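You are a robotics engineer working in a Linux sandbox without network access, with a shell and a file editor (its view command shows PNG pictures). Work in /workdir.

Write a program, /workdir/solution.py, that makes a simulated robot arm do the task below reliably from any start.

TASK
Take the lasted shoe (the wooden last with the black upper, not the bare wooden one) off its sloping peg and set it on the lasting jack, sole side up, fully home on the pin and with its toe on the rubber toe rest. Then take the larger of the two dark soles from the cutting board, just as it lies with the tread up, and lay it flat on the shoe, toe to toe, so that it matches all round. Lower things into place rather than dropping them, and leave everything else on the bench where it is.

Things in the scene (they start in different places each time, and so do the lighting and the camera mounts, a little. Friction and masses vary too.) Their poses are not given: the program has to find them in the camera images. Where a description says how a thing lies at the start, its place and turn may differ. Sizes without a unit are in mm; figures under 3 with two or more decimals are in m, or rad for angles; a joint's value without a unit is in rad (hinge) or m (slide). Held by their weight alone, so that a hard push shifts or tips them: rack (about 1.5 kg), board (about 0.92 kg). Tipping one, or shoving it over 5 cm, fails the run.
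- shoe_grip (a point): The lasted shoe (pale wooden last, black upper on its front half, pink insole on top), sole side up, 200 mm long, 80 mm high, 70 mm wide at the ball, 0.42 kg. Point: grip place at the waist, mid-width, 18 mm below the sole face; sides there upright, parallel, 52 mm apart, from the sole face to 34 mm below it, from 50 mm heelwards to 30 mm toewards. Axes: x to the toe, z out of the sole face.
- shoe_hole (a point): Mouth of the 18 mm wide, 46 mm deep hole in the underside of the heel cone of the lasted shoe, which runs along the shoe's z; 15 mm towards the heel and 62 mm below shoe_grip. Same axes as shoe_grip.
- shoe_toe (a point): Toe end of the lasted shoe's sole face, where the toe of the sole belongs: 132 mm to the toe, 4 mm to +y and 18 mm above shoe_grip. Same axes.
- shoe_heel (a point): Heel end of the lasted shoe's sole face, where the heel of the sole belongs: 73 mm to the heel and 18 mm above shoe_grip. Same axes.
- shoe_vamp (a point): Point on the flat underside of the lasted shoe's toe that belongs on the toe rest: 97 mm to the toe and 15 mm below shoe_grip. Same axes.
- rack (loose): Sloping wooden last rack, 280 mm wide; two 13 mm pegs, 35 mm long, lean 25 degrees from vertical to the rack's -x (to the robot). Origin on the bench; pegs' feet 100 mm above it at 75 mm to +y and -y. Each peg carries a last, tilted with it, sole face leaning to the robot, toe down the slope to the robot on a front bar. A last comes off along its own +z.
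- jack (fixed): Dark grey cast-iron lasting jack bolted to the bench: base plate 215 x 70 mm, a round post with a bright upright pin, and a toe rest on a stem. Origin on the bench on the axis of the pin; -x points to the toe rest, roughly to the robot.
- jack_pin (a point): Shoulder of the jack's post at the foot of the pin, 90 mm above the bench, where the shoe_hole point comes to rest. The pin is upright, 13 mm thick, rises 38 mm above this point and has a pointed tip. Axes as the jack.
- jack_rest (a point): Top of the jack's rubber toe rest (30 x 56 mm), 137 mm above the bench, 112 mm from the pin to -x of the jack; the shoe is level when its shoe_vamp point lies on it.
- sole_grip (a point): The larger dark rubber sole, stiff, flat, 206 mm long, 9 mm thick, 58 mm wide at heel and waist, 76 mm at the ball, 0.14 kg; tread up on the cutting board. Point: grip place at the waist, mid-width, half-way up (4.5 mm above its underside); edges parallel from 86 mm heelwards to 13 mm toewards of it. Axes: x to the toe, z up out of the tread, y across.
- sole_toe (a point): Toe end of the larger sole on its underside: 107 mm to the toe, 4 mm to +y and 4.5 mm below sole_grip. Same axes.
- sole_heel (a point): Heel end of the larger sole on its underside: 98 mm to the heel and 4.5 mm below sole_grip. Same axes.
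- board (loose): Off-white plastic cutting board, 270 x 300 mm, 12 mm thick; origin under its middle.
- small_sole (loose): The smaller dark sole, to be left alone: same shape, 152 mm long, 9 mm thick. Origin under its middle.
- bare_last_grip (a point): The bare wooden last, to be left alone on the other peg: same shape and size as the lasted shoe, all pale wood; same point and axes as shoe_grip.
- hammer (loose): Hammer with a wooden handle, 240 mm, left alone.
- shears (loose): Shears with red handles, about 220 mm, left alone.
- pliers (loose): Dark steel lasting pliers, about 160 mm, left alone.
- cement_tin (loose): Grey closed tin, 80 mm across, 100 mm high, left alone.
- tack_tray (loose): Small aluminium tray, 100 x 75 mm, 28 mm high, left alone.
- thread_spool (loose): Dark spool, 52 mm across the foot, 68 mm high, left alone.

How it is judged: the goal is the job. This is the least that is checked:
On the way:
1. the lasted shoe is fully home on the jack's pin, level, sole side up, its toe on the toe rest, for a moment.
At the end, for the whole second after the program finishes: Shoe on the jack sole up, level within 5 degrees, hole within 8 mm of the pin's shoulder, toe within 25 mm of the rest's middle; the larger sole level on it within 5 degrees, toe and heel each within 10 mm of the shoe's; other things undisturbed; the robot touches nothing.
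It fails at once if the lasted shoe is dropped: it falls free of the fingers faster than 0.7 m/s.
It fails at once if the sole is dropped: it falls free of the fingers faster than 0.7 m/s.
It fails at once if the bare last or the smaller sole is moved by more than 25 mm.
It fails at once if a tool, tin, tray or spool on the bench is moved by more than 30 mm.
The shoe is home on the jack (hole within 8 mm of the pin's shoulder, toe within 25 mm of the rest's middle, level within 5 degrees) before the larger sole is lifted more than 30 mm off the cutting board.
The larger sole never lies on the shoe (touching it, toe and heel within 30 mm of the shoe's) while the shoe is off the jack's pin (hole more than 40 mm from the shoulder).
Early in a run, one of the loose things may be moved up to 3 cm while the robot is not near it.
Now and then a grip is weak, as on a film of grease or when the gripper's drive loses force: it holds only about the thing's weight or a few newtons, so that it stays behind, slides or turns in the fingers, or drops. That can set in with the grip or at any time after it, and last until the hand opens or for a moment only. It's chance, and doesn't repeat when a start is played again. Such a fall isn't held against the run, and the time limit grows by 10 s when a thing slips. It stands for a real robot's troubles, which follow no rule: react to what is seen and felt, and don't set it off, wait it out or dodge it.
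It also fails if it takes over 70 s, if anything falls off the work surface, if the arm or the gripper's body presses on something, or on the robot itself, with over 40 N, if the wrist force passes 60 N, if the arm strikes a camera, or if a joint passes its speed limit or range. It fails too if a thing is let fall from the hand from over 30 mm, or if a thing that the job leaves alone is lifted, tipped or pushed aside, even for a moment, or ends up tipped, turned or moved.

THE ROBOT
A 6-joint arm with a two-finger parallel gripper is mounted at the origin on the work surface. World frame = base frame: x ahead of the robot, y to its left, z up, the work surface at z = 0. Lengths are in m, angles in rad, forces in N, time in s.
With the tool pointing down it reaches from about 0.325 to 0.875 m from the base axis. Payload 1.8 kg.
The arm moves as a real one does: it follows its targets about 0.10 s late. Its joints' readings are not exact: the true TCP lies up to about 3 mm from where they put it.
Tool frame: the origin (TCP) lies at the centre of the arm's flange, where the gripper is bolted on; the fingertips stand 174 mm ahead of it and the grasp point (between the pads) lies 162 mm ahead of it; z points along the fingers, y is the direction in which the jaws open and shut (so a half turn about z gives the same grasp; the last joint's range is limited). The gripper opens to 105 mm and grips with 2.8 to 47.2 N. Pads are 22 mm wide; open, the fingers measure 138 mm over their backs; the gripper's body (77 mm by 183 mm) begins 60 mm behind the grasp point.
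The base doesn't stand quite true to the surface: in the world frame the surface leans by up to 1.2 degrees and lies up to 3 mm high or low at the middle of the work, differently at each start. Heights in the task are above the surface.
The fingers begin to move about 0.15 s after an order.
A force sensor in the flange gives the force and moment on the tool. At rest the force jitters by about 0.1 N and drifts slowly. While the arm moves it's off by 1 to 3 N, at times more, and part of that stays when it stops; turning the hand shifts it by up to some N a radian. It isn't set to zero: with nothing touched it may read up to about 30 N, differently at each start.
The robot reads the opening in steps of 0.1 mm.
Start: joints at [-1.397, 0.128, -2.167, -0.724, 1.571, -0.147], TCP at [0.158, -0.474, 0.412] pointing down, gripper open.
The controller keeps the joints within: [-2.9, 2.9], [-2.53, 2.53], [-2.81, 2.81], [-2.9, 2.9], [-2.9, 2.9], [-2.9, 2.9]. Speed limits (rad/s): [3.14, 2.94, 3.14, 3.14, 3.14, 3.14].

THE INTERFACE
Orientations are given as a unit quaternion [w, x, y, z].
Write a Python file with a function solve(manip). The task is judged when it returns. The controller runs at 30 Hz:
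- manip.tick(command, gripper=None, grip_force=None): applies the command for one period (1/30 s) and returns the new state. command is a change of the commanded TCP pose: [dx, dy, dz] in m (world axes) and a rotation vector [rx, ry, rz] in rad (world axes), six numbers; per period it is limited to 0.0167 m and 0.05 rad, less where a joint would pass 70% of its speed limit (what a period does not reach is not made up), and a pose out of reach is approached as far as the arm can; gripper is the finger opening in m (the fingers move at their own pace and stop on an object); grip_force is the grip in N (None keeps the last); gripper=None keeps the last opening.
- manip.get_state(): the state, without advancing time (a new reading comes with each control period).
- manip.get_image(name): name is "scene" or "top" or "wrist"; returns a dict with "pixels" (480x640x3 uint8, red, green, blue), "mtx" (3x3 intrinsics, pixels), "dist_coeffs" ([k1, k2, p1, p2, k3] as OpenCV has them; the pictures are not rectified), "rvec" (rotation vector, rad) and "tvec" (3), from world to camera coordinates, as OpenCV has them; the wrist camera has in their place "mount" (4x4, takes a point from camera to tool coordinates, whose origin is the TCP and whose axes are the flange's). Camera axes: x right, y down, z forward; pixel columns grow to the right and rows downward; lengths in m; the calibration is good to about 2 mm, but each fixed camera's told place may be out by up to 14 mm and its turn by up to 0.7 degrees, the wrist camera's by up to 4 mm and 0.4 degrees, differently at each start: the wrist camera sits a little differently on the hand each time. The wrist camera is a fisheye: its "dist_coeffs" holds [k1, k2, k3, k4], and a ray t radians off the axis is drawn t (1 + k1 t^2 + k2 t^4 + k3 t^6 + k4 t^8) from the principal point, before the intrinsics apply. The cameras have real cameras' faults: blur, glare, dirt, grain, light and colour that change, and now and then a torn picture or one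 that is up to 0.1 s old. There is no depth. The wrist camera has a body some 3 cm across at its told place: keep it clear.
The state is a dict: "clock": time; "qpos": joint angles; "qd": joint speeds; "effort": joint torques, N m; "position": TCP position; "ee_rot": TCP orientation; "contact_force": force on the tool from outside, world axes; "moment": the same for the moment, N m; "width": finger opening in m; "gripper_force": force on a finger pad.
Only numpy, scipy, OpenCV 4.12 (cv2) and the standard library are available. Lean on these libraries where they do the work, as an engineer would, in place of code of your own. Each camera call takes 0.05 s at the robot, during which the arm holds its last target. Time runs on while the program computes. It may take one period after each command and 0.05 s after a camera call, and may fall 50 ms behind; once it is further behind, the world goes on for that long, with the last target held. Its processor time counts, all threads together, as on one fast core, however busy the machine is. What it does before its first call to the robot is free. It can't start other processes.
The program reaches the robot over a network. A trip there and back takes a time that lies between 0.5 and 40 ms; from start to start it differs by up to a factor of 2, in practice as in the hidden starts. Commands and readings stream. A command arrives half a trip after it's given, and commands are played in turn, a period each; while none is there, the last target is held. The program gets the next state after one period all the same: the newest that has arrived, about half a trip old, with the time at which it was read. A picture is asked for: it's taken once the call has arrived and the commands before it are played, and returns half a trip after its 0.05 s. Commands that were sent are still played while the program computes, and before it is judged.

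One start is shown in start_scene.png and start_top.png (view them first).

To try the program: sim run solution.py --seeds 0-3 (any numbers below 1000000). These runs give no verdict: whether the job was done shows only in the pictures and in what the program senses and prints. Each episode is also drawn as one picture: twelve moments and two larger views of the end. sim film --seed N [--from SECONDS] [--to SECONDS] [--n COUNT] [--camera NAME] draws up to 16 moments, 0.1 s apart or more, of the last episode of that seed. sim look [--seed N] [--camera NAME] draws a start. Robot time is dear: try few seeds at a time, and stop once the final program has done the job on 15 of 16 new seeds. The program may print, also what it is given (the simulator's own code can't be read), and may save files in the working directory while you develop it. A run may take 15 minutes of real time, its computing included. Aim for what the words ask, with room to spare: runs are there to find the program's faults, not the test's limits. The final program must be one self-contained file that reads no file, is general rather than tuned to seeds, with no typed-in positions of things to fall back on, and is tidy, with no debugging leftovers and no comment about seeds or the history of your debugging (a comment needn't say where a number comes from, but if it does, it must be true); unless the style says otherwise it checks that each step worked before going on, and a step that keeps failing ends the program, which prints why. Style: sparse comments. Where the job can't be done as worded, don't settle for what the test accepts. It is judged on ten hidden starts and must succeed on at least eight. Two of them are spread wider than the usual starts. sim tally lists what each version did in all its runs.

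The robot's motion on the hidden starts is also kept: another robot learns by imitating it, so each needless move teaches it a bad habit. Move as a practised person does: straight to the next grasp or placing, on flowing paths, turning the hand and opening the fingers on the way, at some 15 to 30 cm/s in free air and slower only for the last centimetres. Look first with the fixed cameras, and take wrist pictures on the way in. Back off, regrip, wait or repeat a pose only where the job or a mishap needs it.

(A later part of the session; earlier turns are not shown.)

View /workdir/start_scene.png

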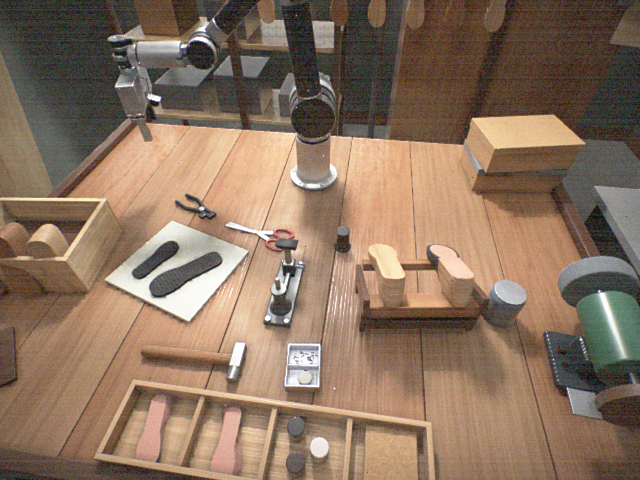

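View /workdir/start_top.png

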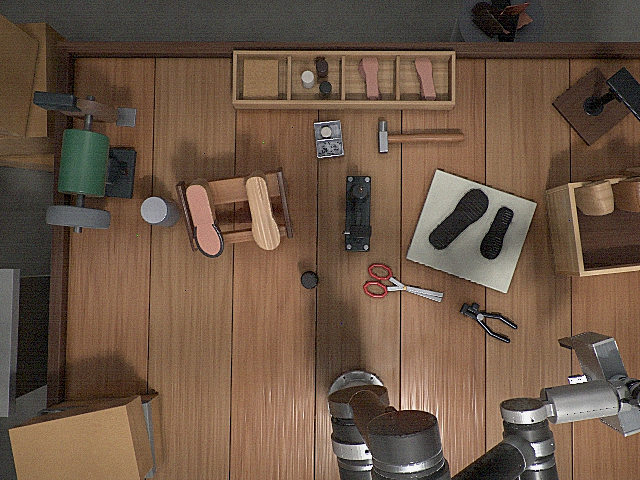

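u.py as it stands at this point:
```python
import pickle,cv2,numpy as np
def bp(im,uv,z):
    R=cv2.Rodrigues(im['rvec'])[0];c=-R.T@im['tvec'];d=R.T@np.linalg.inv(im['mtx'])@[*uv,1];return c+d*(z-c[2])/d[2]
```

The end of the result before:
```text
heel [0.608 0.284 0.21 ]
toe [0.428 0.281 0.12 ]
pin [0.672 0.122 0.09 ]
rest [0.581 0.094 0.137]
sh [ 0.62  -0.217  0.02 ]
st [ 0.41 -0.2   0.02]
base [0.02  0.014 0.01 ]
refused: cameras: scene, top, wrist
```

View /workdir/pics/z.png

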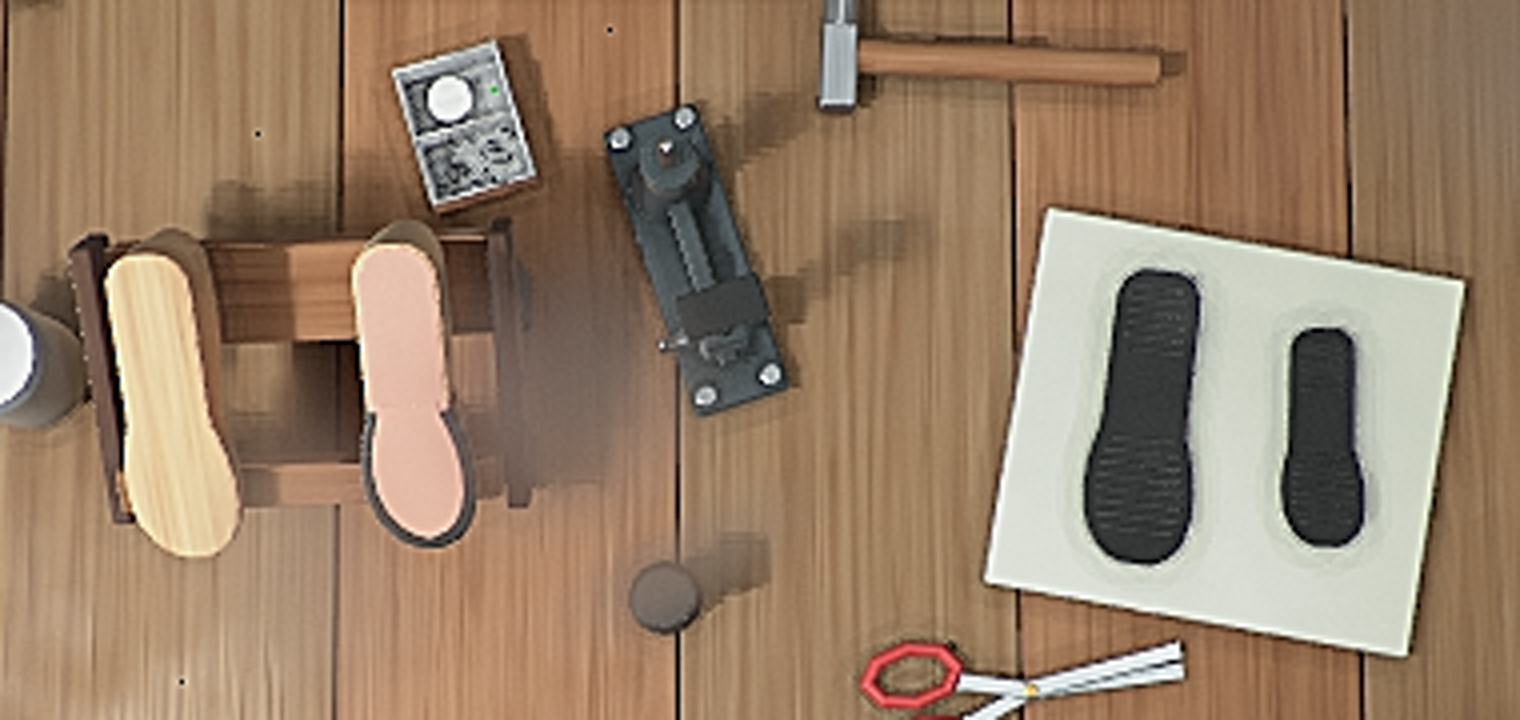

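```bash
cd /workdir; cat > ex1.py <<'E'
import numpy as np, cv2, pickle
from scipy.spatial.transform import Rotation as Rot
def Rq(q): return Rot.from_quat([*q[1:],q[0]])
def tool(h,tilt=0,roll=0): return Rot.from_euler('ZYX',[h,-tilt,180+roll],degrees=True)
def solve(m):
    s=m.get_state(); P=s['position'].copy(); R=Rq(s['ee_rot']); log=[]; pics=[]
    def tick(c,g=None):
        s=m.tick(c,g); log.append((s,P.copy(),R.as_quat())); return s
    def go(g,Rt,v=.3,grip=None):
        nonlocal P,R
        p=np.array(g)-Rt.apply([0,0,.162]); P0,R0=P.copy(),R; rv=(Rt*R0.inv()).as_rotvec()
        n=int(30*1.9*max(np.linalg.norm(p-P0)/v,np.linalg.norm(rv)/1.2,.2))
        for i in range(1,n+1):
            u=i/n;u=u**3*(10-15*u+6*u*u); Pn=P0+u*(p-P0);Rn=Rot.from_rotvec(u*rv)*R0
            c=[*(Pn-P),*(Rn*R.inv()).as_rotvec()];P,R=Pn,Rn;tick(c,grip)
        for i in range(10): tick(np.zeros(6))
    def pic(name):
        im=m.get_image('wrist'); s=tick(np.zeros(6)); pics.append((name,im,s)); print(name,s['position'].round(4),(s['position']-P).round(4),s['qpos'].round(2),s['contact_force'].round(1))
    go([.47,-.21,.16],tool(-5));pic('sole0')
    go([.47,-.21,.08],tool(-5));pic('sole1')
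    go([.52,-.21,.045],tool(-5));pic('sole2')
    go([.52,-.15,.25],tool(0))
    go([.58,-.02,.25],tool(0));pic('jack0')
    go([.59,.09,.25],tool(17));pic('jack1')
    go([.59,.09,.17],tool(17));pic('jack2')
    go([.59,.0,.17],tool(17,0,30));pic('jack3')
    go([.59,.09,.28],tool(17))
    go([.59,.2,.28],tool(17));pic('jack4')
    go([.46,.283,.30],tool(2,25));pic('shoe0')
    go([.47,.283,.25],tool(2,25));pic('shoe1')
    go([.50,.283,.23],tool(2,25));pic('shoe2')
    go([.50,.283,.23],tool(2,25),grip=.052)
    for i in range(20): tick(np.zeros(6))
    pic('shoe2c')
    go([.45,.20,.28],tool(2,15,25),grip=.105);pic('shoe3')
    go([.42,.283,.30],tool(2,0));pic('shoe4')
    pickle.dump((log,pics),open('/workdir/d/ex1.pkl','wb'))
E
sim run ex1.py --seeds 0; python3 -c "
from u import *
log,pics=pickle.load(open('d/ex1.pkl','rb'))
ims=[cv2.putText(p[1]['pixels'][:380,:,::-1].copy(),p[0],(10,370),0,1,(0,255,0),2) for p in pics]
ims+=[ims[0]*0]
cv2.imwrite('pics/a.png',np.vstack([np.hstack(ims[i:i+3]) for i in range(0,15,3)]))"
```

View /workdir/pics/a.png

```text
seed 0: ran (22.99 s)
  peaks (forces smoothed over 0.04 s; joint_speed as a share of its limit): {'wrist_N': 1.94, 'joint_speed': 0.44}
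  printed:
    sole0 [ 0.4699 -0.2102  0.3233] [-0.0001 -0.0002  0.0013] [-0.56  0.38 -2.24 -1.05  1.57 -0.48] [ -3.8   8.2 -21.1]
    sole1 [ 0.4706 -0.2107  0.2434] [ 0.0006 -0.0007  0.0014] [-0.56  0.62 -2.28 -1.33  1.57 -0.48] [ -3.6   8.8 -21.1]
    sole2 [ 0.5197 -0.2095  0.2083] [-0.0003  0.0005  0.0013] [-0.51  0.76 -2.13 -1.32  1.57 -0.43] [ -4.2   8.4 -21.3]
    jack0 [ 0.5799 -0.0197  0.4133] [-0.0001  0.0003  0.0013] [-0.16  0.31 -1.93 -0.67  1.57 -0.16] [ -3.9   7.4 -21.2]
    jack1 [0.5901 0.0899 0.4124] [ 0.0001 -0.0001  0.0004] [ 0.03  0.34 -1.87 -0.65  1.57 -0.27] [ -5.2   4.7 -21.3]
    jack2 [0.5906 0.0899 0.3319] [ 0.0006 -0.0001 -0.0001] [ 0.03  0.49 -1.97 -0.89  1.57 -0.27] [ -5.    4.8 -21. ]
    jack3 [ 0.6134 -0.0769  0.3113] [-0.0002  0.0006  0.001 ] [-0.27  0.5  -1.8  -0.43  2.01 -0.64] [ -5.7   4.9 -18.9]
    jack4 [0.5895 0.2005 0.4437] [-0.0005  0.0005  0.0017] [ 0.21  0.35 -1.74 -0.53  1.57 -0.09] [ -5.5   5.2 -20.8]
    shoe0 [0.392  0.2803 0.4477] [ 0.0004 -0.0003  0.0008] [ 0.48  0.2  -2.29 -1.32  1.38  0.41] [ -2.4   7.  -25. ]
    shoe1 [0.4009 0.2813 0.3978] [-0.0006  0.0006  0.001 ] [ 0.48  0.36 -2.32 -1.52  1.39  0.4 ] [ -3.1   7.6 -24.4]
    shoe2 [0.4314 0.28   0.3776] [-0.0002 -0.0006  0.0007] [ 0.45  0.46 -2.26 -1.56  1.4   0.38] [ -3.7   6.9 -24.7]
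    shoe2c [0.4317 0.2802 0.378 ] [ 0.0001 -0.0005  0.0012] [ 0.45  0.46 -2.26 -1.56  1.4   0.38] [ -3.5   7.2 -25. ]
    shoe3 [0.4146 0.1309 0.423 ] [0.0002 0.0006 0.0012] [ 0.1   0.1  -2.45 -1.27  1.99  0.06] [ -4.    7.5 -21. ]
    shoe4 [0.4201 0.282  0.4625] [ 0.0001 -0.001   0.0005] [ 0.45  0.05 -2.06 -0.54  1.57  0.41] [ -4.    7.2 -21.8]
seed 0 drawn, picture: /workdir/pics/film_13_0.png
1 run
```

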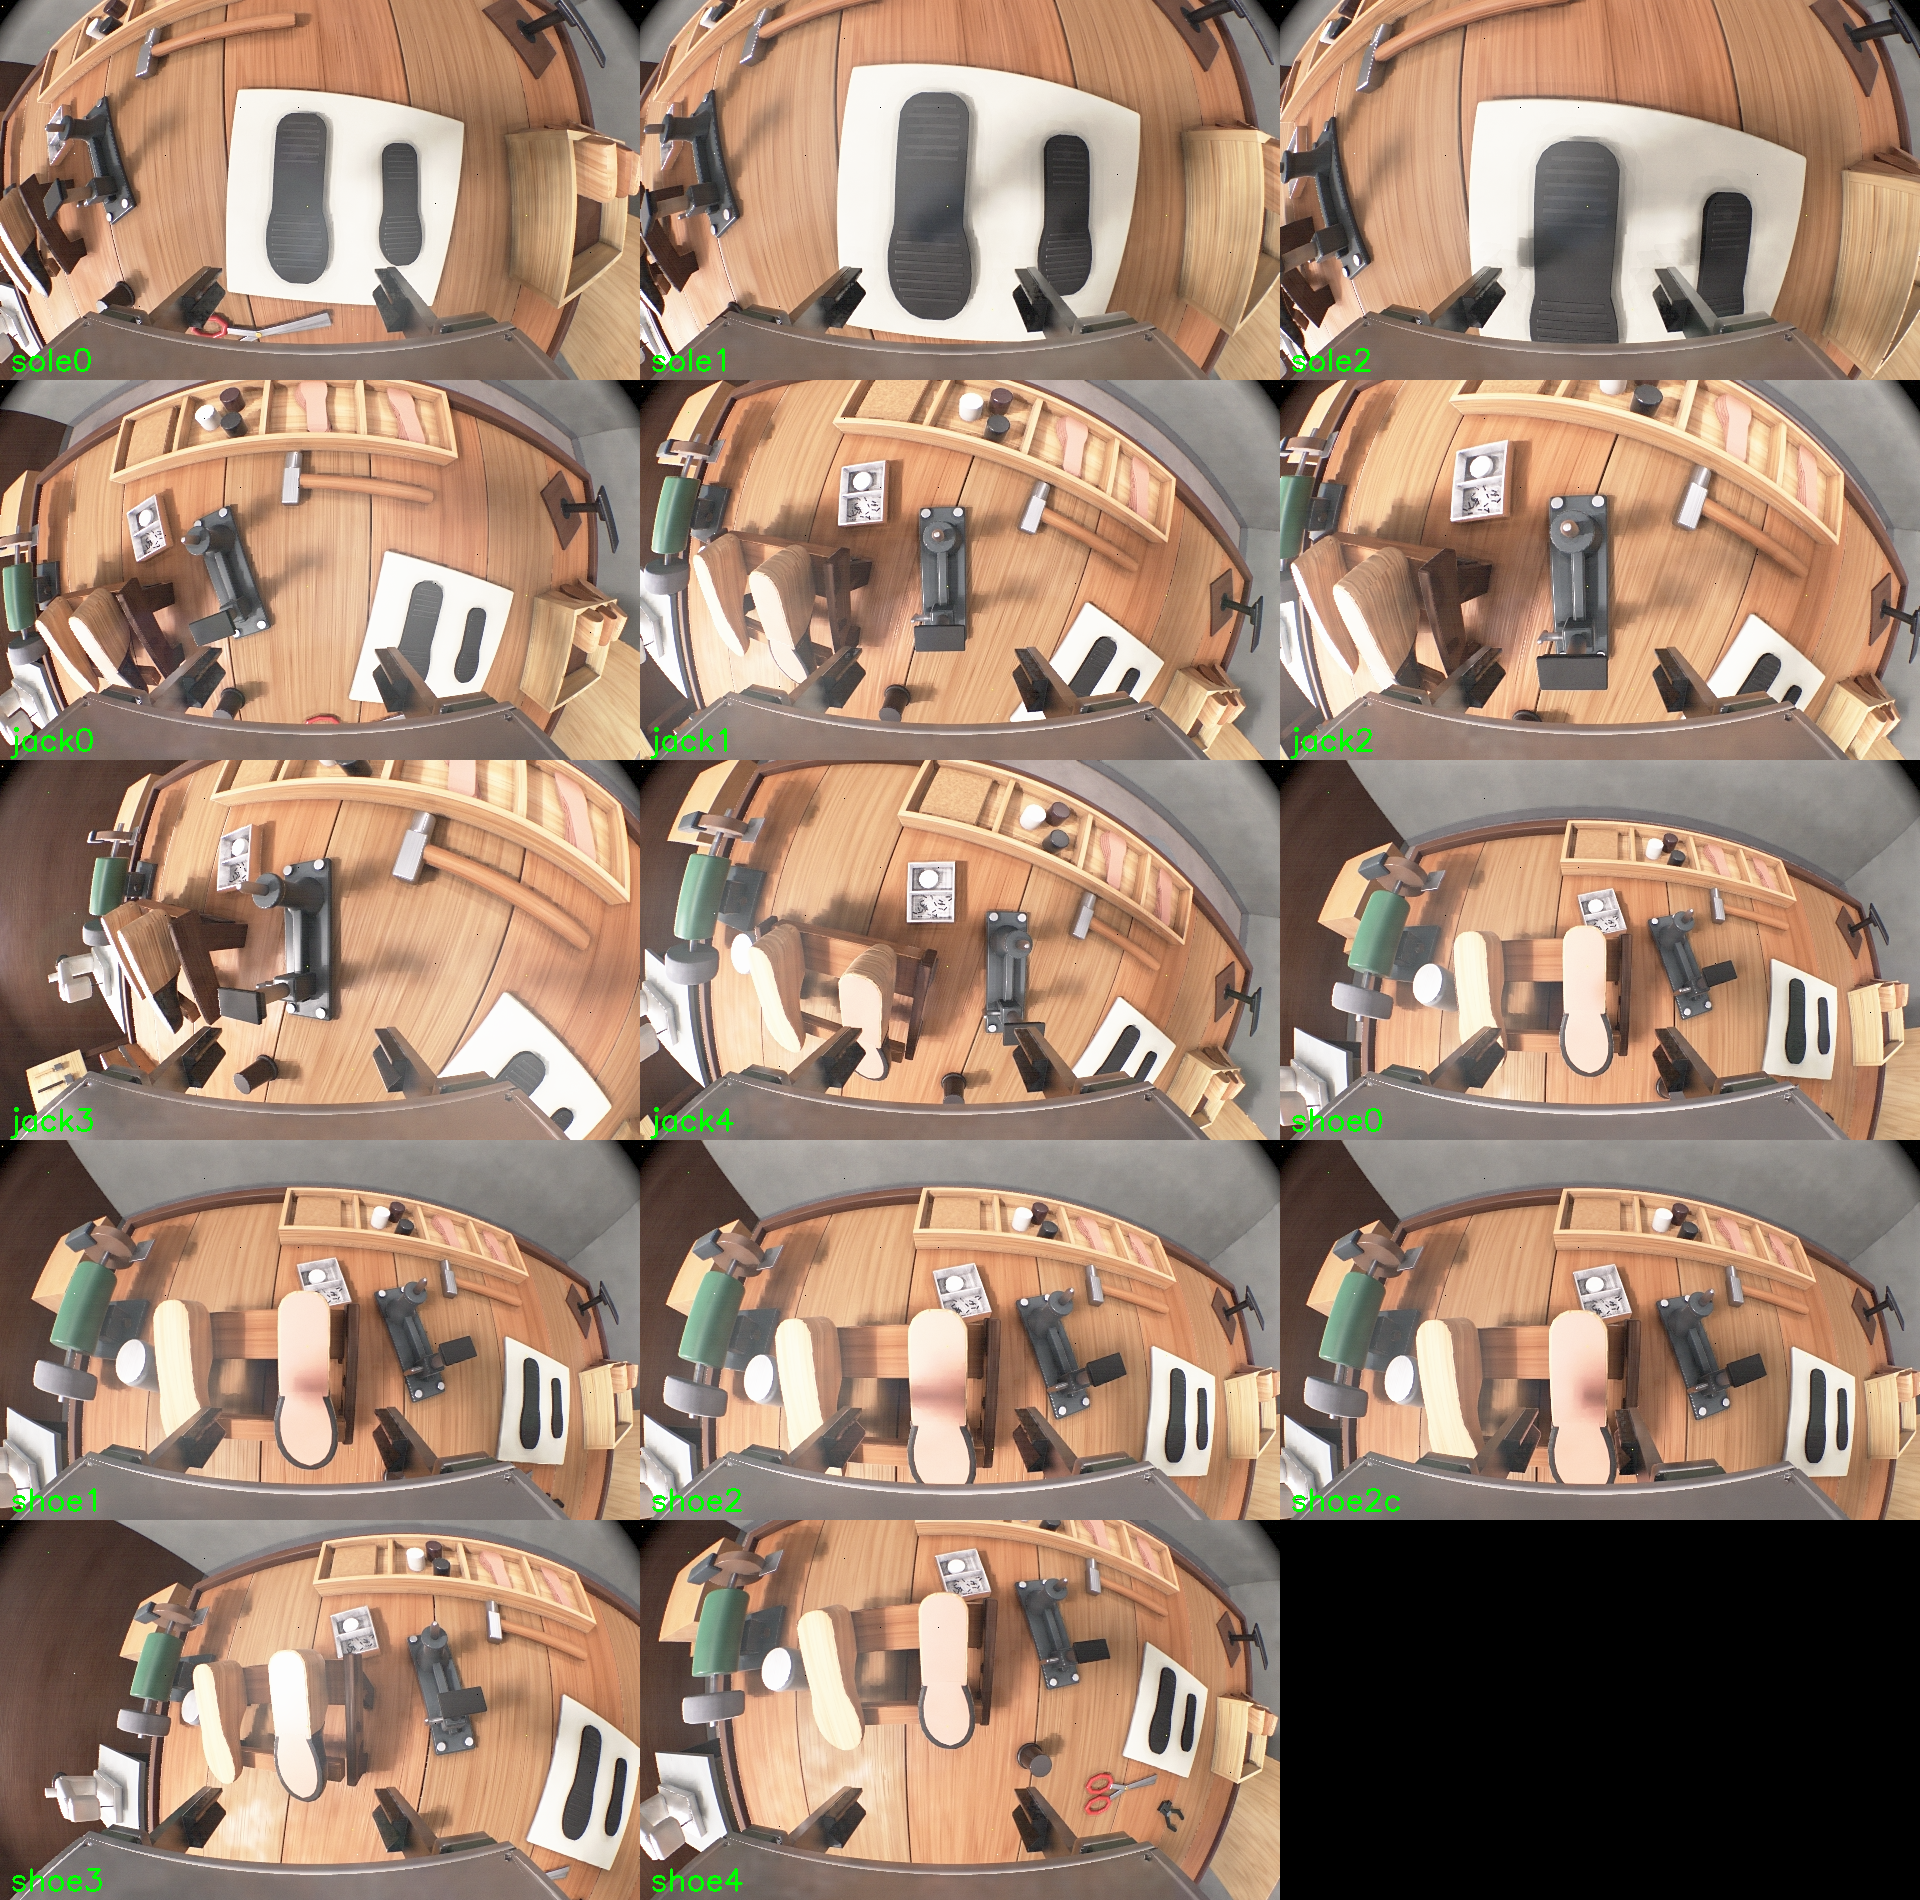

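```bash
cd /workdir; cat >> u.py <<'E'
from scipy.spatial.transform import Rotation as Rot
def T_(R,p):
    T=np.eye(4);T[:3,:3]=R;T[:3,3]=p;return T
def Ts(s): q=s['ee_rot'];return T_(Rot.from_quat([*q[1:],q[0]]).as_matrix(),s['position'])
def proj(im,Twc,P):
    X=(P-Twc[:3,3])@Twc[:3,:3];r=np.hypot(X[...,0],X[...,1])+1e-12;t=np.arctan2(r,X[...,2]);k=im['dist_coeffs']
    d=t*(1+k[0]*t**2+k[1]*t**4+k[2]*t**6+k[3]*t**8)/r;K=im['mtx']
    return np.stack([K[0,0]*X[...,0]*d+K[0,2],K[1,1]*X[...,1]*d+K[1,2]],-1)
def crop(im,x0,y0,w,h,f):
    c=cv2.resize(im[y0:y0+h,x0:x0+w,::-1],None,fx=f,fy=f,interpolation=cv2.INTER_CUBIC)
    for x in range(0,w,10): cv2.line(c,(int((x+.5)*f),0),(int((x+.5)*f),8),(0,255,0)); 
    for x in range(0,w,20): cv2.putText(c,str(x0+x),(int(x*f),20),0,.4,(0,255,0))
    for y in range(0,h,10): cv2.line(c,(0,int((y+.5)*f)),(8,int((y+.5)*f)),(0,255,0)); cv2.putText(c,str(y0+y),(10,int((y+.5)*f)+4),0,.4,(0,255,0))
    return c
E
python3 -c "
from u import *
log,pics=pickle.load(open('d/ex1.pkl','rb'));D={p[0]:p for p in pics}
a=[crop(D[n][1]['pixels'],x,y,130,220,4.5) for n,x,y in [('jack2',240,100),('jack3',210,80),('shoe2',360,120)]]
b=[crop(D[n][1]['pixels'],x,y,130,220,4.5) for n,x,y in [('shoe1',240,130),('shoe3',240,90),('sole1',230,100)]]
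cv2.imwrite('pics/a.png',np.vstack([np.hstack(a),np.hstack(b)]))
t=np.array([l[0]['clock'] for l in log]);p=np.array([l[0]['position'] for l in log]);c=np.array([l[1] for l in log])
np.set_printoptions(suppress=True,linewidth=150)
print(np.c_[t,(p-c)*1000][:100:3].round(2)); print(np.diff(t)[80:110].round(3))
"
```

View /workdir/pics/a.png

```text
[[  0.03  -0.01  -0.01   0.  ]
 [  0.13  -0.38  -0.32   0.1 ]
 [  0.23  -1.89  -1.6    0.54]
 [  0.33  -4.88  -4.29   1.49]
 [  0.43  -6.97  -7.46   4.09]
 [  0.53  -8.88  -8.87   4.91]
 [  0.63 -10.95 -10.09   4.93]
 [  0.73 -13.12 -11.72   5.3 ]
 [  0.83 -15.36 -13.53   5.85]
 [  0.93 -17.57 -15.42   6.62]
 [  1.03 -19.55 -16.93   7.67]
 [  1.13 -21.28 -17.74  10.25]
 [  1.23 -22.5  -18.27  12.82]
 [  1.33 -23.07 -18.71  13.25]
 [  1.43 -23.06 -18.78  13.02]
 [  1.53 -22.49 -18.36  12.75]
 [  1.63 -21.97 -16.84  11.33]
 [  1.73 -21.97 -13.97   8.05]
 [  1.83 -20.46 -12.05   6.81]
 [  1.93 -18.2  -10.22   6.23]
 [  2.03 -15.73  -8.09   5.45]
 [  2.13 -13.1   -5.83   4.63]
 [  2.23  -9.65  -4.26   4.12]
 [  2.33  -6.21  -3.05   2.96]
 [  2.43  -3.53  -1.81   1.7 ]
 [  2.53  -1.6   -0.78   1.1 ]
 [  2.63  -0.51  -0.22   0.99]
 [  2.73  -0.22  -0.19   1.12]
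 [  2.83  -0.15  -0.23   1.21]
 [  2.93  -0.1   -0.23   1.26]
 [  3.1   -0.06  -0.25   1.52]
 [  3.2    0.2   -0.41  10.75]
 [  3.3    2.37  -1.78  32.22]
 [  3.4    3.63  -2.57  39.56]]
[0.033 0.033 0.033 0.033 0.033 0.033 0.033 0.033 0.1   0.033 0.033 0.033 0.033 0.033 0.033 0.033 0.033 0.033 0.033 0.033 0.033 0.033 0.033 0.033
 0.033 0.033 0.033 0.033 0.033 0.033]
```

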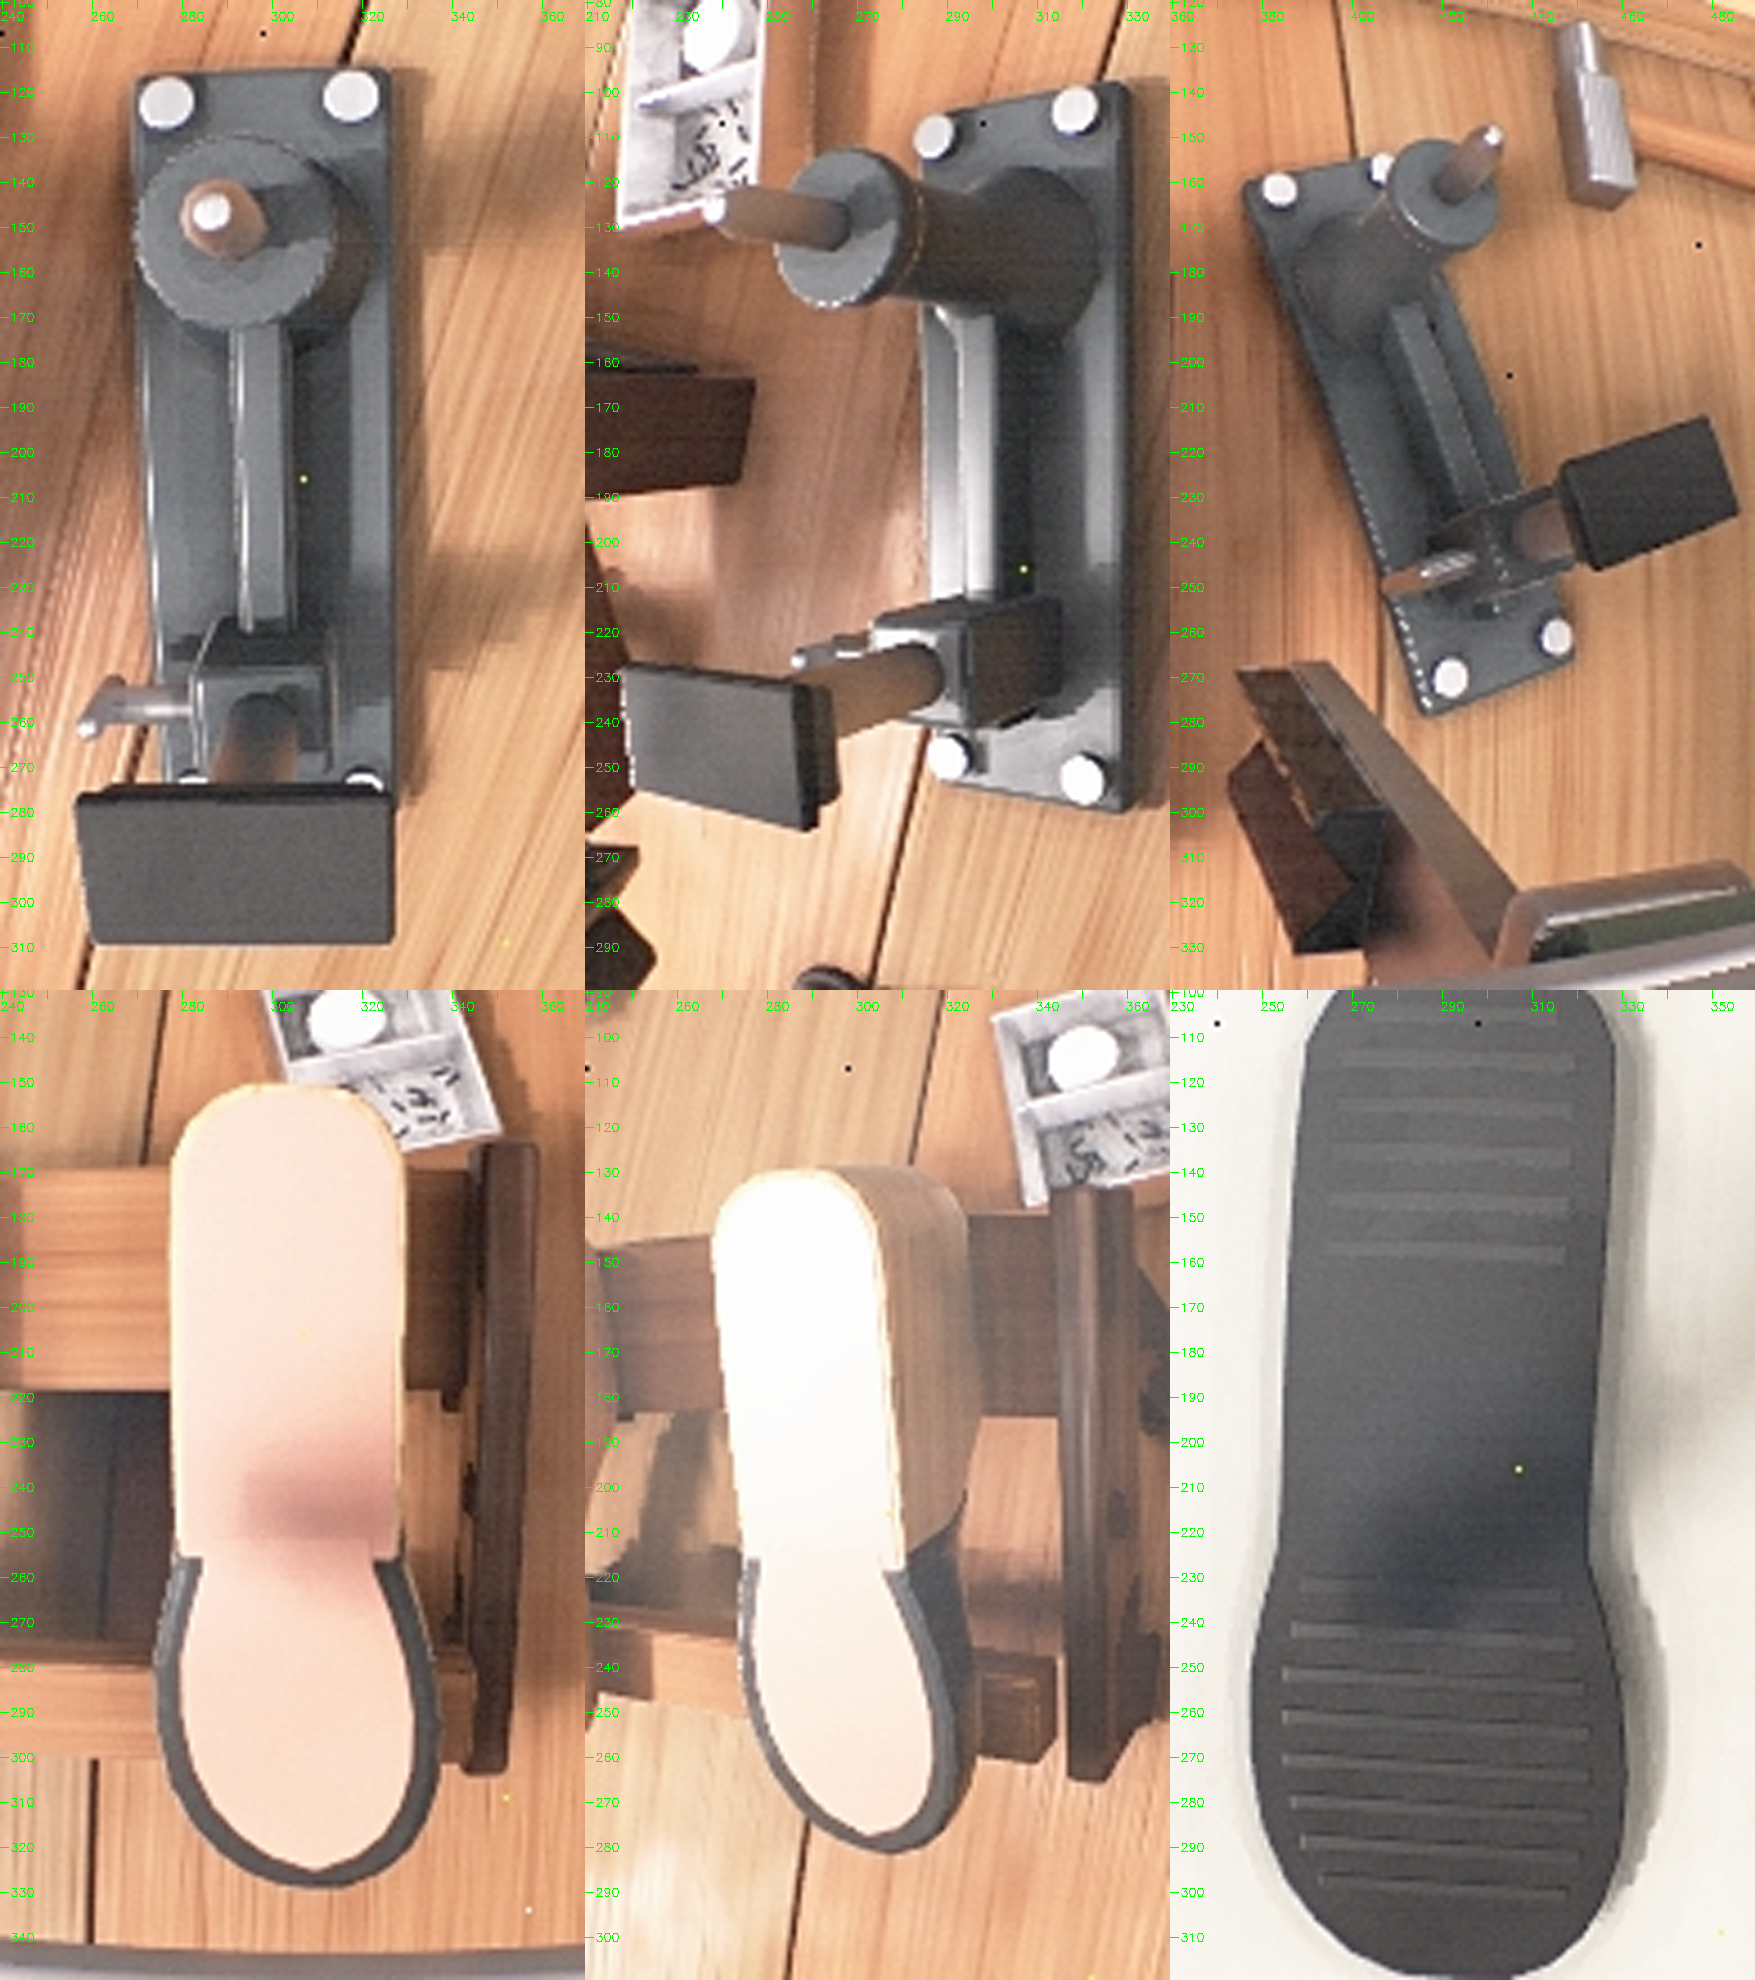

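```bash
cd /workdir; python3 -c "
from u import *
C=[pickle.load(open(f'd/cap{k}.pkl','rb')) for k in range(12)]
for c in C: print(c['wrist'][0]['mount'][:3,3].round(4),Rot.from_matrix(c['wrist'][0]['mount'][:3,:3]).as_rotvec().round(4),c['wrist'][0]['mtx'].ravel()[[0,2,4,5]],c['state']['width'])
a=[np.hstack([crop(C[k]['wrist'][0]['pixels'],60,250,200,120,4.5),crop(C[k]['wrist'][0]['pixels'],340,250,200,120,4.5)]) for k in (0,3,7)]
cv2.imwrite('pics/a.png',np.vstack(a))
"
cat > jk.py <<'E'
from u import *
from scipy.optimize import least_squares
log,pics=pickle.load(open('d/ex1.pkl','rb'));D={p[0]:p for p in pics}
def px(x0,y0,off,X,Y): return (x0+(X-off)/4.5-.5,y0+Y/4.5-.5)
obs=[]
for n,o,L in [('jack2',(240,100,0),dict(b0=(167,102),b1=(351,97),tip=(211,211),r0=(77,803),r1=(396,797),r2=(92,944),r3=(394,943))),
 ('jack3',(210,80,585),dict(b0=(934,136),b1=(1075,109),b2=(948,757),b3=(1082,778),tip=(713,210),r0=(623,667),r1=(791,684),r2=(632,792),r3=(803,829))),
 ('shoe2',(360,120,1170),dict(b0=(1279,189),b2=(1450,677),b3=(1556,637),tip=(1494,134),r1=(1706,417),r3=(1740,515)))]:
  for k,v in L.items(): obs.append((n,k,px(*o,*v)))
def model(p):
    a,b,c,h,t=p
    return dict(b0=(a,c,h),b1=(a,-c,h),b2=(b,c,h),b3=(b,-c,h),tip=(0,0,t),r0=(-97,28,137),r1=(-97,-28,137),r2=(-127,28,137),r3=(-127,-28,137))
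def TT(x): return T_(Rot.from_rotvec(x[3:6]).as_matrix(),x[:3])
def res(x):
    M=model(x[6:11]);T=TT(x);r=[]
    for n,k,uv in obs:
        im=D[n][1];r+=list(proj(im,Ts(D[n][2])@im['mount']@TT(x[11:]),T[:3,:3]@np.array(M[k])/1000+T[:3,3])-uv)
    return np.r_[r,x[11:14]/.004,x[14:]/.008]
s=least_squares(res,[.67,.12,0,0,0,.3,30,-150,24,15,128,0,0,0,0,0,0],x_scale='jac');np.set_printoptions(suppress=True);print(s.x.round(4),s.fun.round(1))
pickle.dump((TT(s.x),TT(s.x[11:])),open('d/jk.pkl','wb'))
E
python3 jk.py
```

View /workdir/pics/a.png

```text
[0.07   0.0169 0.0212] [-0.2044 -0.2042  1.5603] [247.508 319.156 247.568 237.292] 0.105376
[0.07   0.0169 0.0212] [-0.2044 -0.2042  1.5603] [247.508 319.156 247.568 237.292] 0.105376
[0.07   0.0169 0.0212] [-0.2044 -0.2042  1.5603] [247.508 319.156 247.568 237.292] 0.105376
[0.07   0.0169 0.0212] [-0.2044 -0.2042  1.5603] [247.508 319.156 247.568 237.292] 0.105376
[0.07   0.0169 0.0212] [-0.2044 -0.2042  1.5603] [247.508 319.156 247.568 237.292] 0.105376
[0.07   0.0169 0.0212] [-0.2044 -0.2042  1.5603] [247.508 319.156 247.568 237.292] 0.105376
[0.07   0.0169 0.0212] [-0.2044 -0.2042  1.5603] [247.508 319.156 247.568 237.292] 0.105376
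[0.07   0.0169 0.0212] [-0.2044 -0.2042  1.5603] [247.508 319.156 247.568 237.292] 0.105376
[0.07   0.0169 0.0212] [-0.2044 -0.2042  1.5603] [247.508 319.156 247.568 237.292] 0.105376
[0.07   0.0169 0.0212] [-0.2044 -0.2042  1.5603] [247.508 319.156 247.568 237.292] 0.105376
[0.07   0.0169 0.0212] [-0.2044 -0.2042  1.5603] [247.508 319.156 247.568 237.292] 0.105376
[0.07   0.0169 0.0212] [-0.2044 -0.2042  1.5603] [247.508 319.156 247.568 237.292] 0.105376
[   0.6766    0.1282    0.0029    0.0122    0.0001    0.3257   43.0023
 -149.5742   24.0786   17.0523  128.3412   -0.0032   -0.0033   -0.0029
   -0.0015    0.004    -0.0092] [ 0.2  0.1  0.1 -0.6  0.2  0.4 -1.2 -1.3 -0.2 -0.7 -0.2  0.   0.4  0.2
 -0.1  0.2 -0.4  0.2  0.1 -0.   0.2  0.  -0.3  0.5 -1.  -0.6  0.6  0.8
  0.2 -0.2  0.7  1.3 -0.2  0.3  0.1  0.1  0.1 -0.1  0.1  0.3  0.4 -0.7
  0.3 -0.  -0.8 -0.8 -0.7 -0.2  0.5 -1.1]
```

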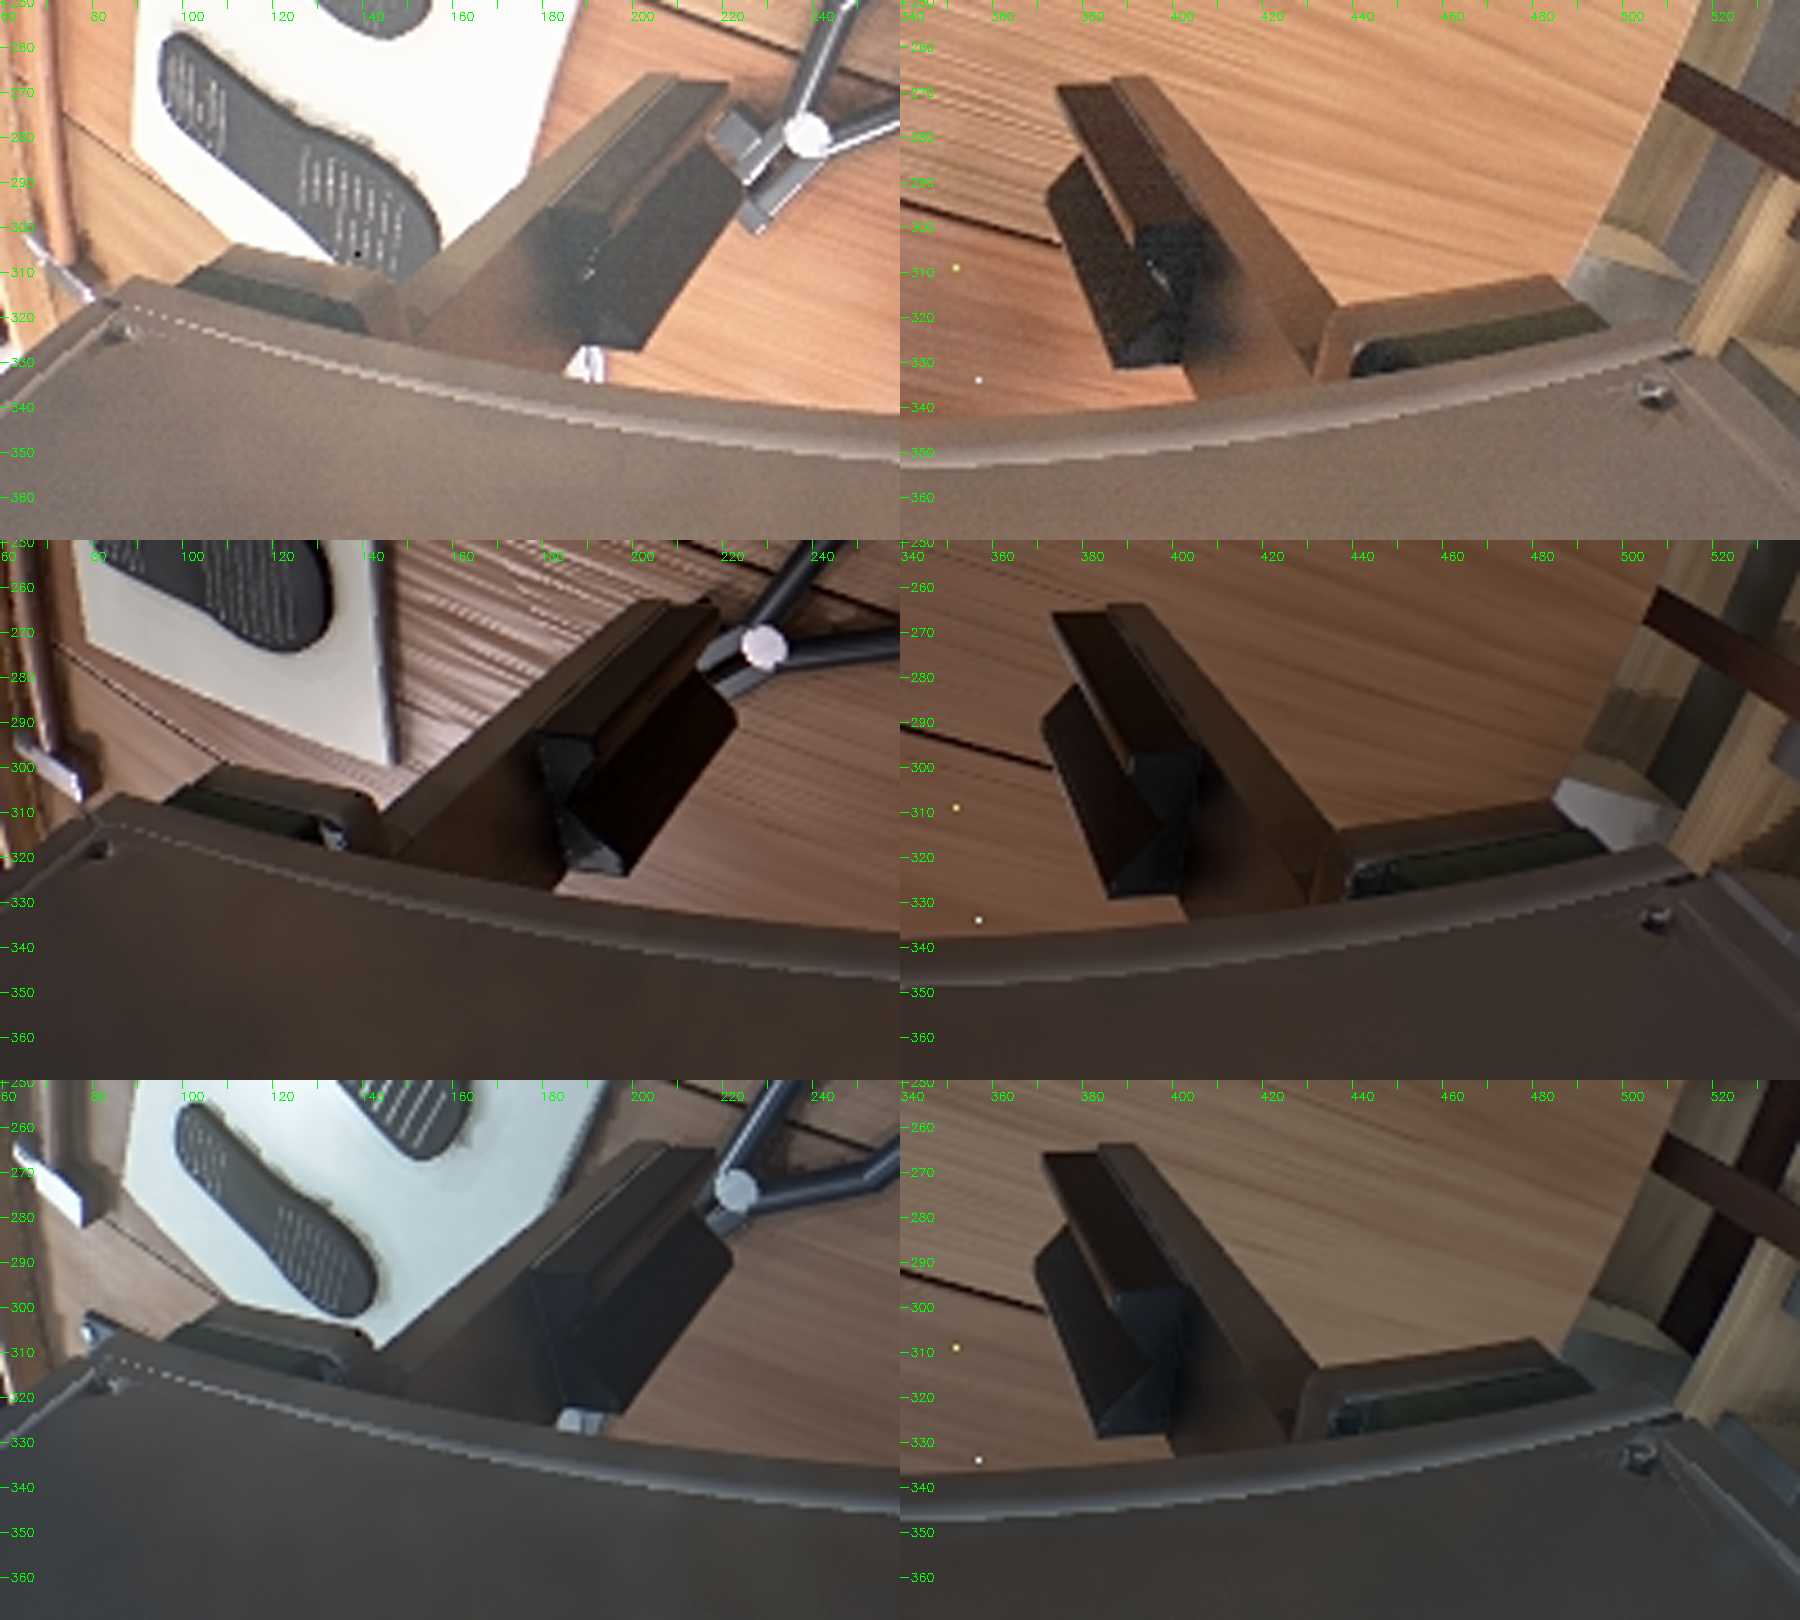

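```bash
cd /workdir; cat > hand.py <<'E'
from u import *
from scipy.optimize import least_squares
np.set_printoptions(suppress=True,linewidth=160,precision=2)
C=[pickle.load(open(f'd/cap{k}.pkl','rb')) for k in range(12)]
def TT(x): return T_(Rot.from_rotvec(x[3:6]).as_matrix(),x[:3])
def unproj(im,T,uv,axis,val):
    n=cv2.fisheye.undistortPoints(np.array([[uv]],float),im['mtx'],np.array(im['dist_coeffs']))[0,0];d=T[:3,:3]@[*n,1];return (T[:3,3]+d*(val-T[axis,3])/d[axis])*1000
if __name__=='__main__':
  im=C[0]['wrist'][0];T=im['mount']@pickle.load(open('d/jk.pkl','rb'))[1]
  for TTT in (im['mount'],T):
   for n,uv,a,v in [('tipin',(374.3,268),2,.174),('tipin L',(221,267.3),2,.174),('tipout',(395,266),2,.174),('tipoutL',(203,265.5),2,.174),('back',(436,317),0,.012),('backL',(150,313),0,.012),('far0',(372,293),0,-.011),('far1',(387,331),0,-.011),('far0L',(224,292),0,-.011),('far1L',(201.5,327),0,-.011),('top',(402,330),0,-.011),('near1',(391,300),0,.011)]:
    print(n,unproj(im,TTT,uv,a,v))
E
python3 hand.py
```

```text
tipin [  7.85  54.29 174.  ]
tipin L [  7.37 -52.31 174.  ]
tipout [  8.98  69.03 174.  ]
tipoutL [  8.19 -66.93 174.  ]
back [ 12.    67.94 104.12]
backL [ 12.   -62.47 100.77]
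far0 [-11.    54.11 173.42]
far1 [-11.    53.83 127.74]
far0L [-11.   -51.83 171.59]
far1L [-11.   -50.13 126.51]
top [-11.    62.53 127.52]
near1 [ 11.    52.05 123.91]
tipin [ 11.06  52.45 174.  ]
tipin L [  9.57 -55.51 174.  ]
tipout [ 12.35  67.38 174.  ]
tipoutL [ 10.27 -70.3  174.  ]
back [ 12.    69.28 108.2 ]
backL [ 12.   -68.99 102.94]
far0 [-11.    53.86 178.94]
far1 [-11.    53.52 131.07]
far0L [-11.   -56.48 175.17]
far1L [-11.   -54.86 128.55]
top [-11.    62.71 130.94]
near1 [ 11.    52.09 129.  ]
```

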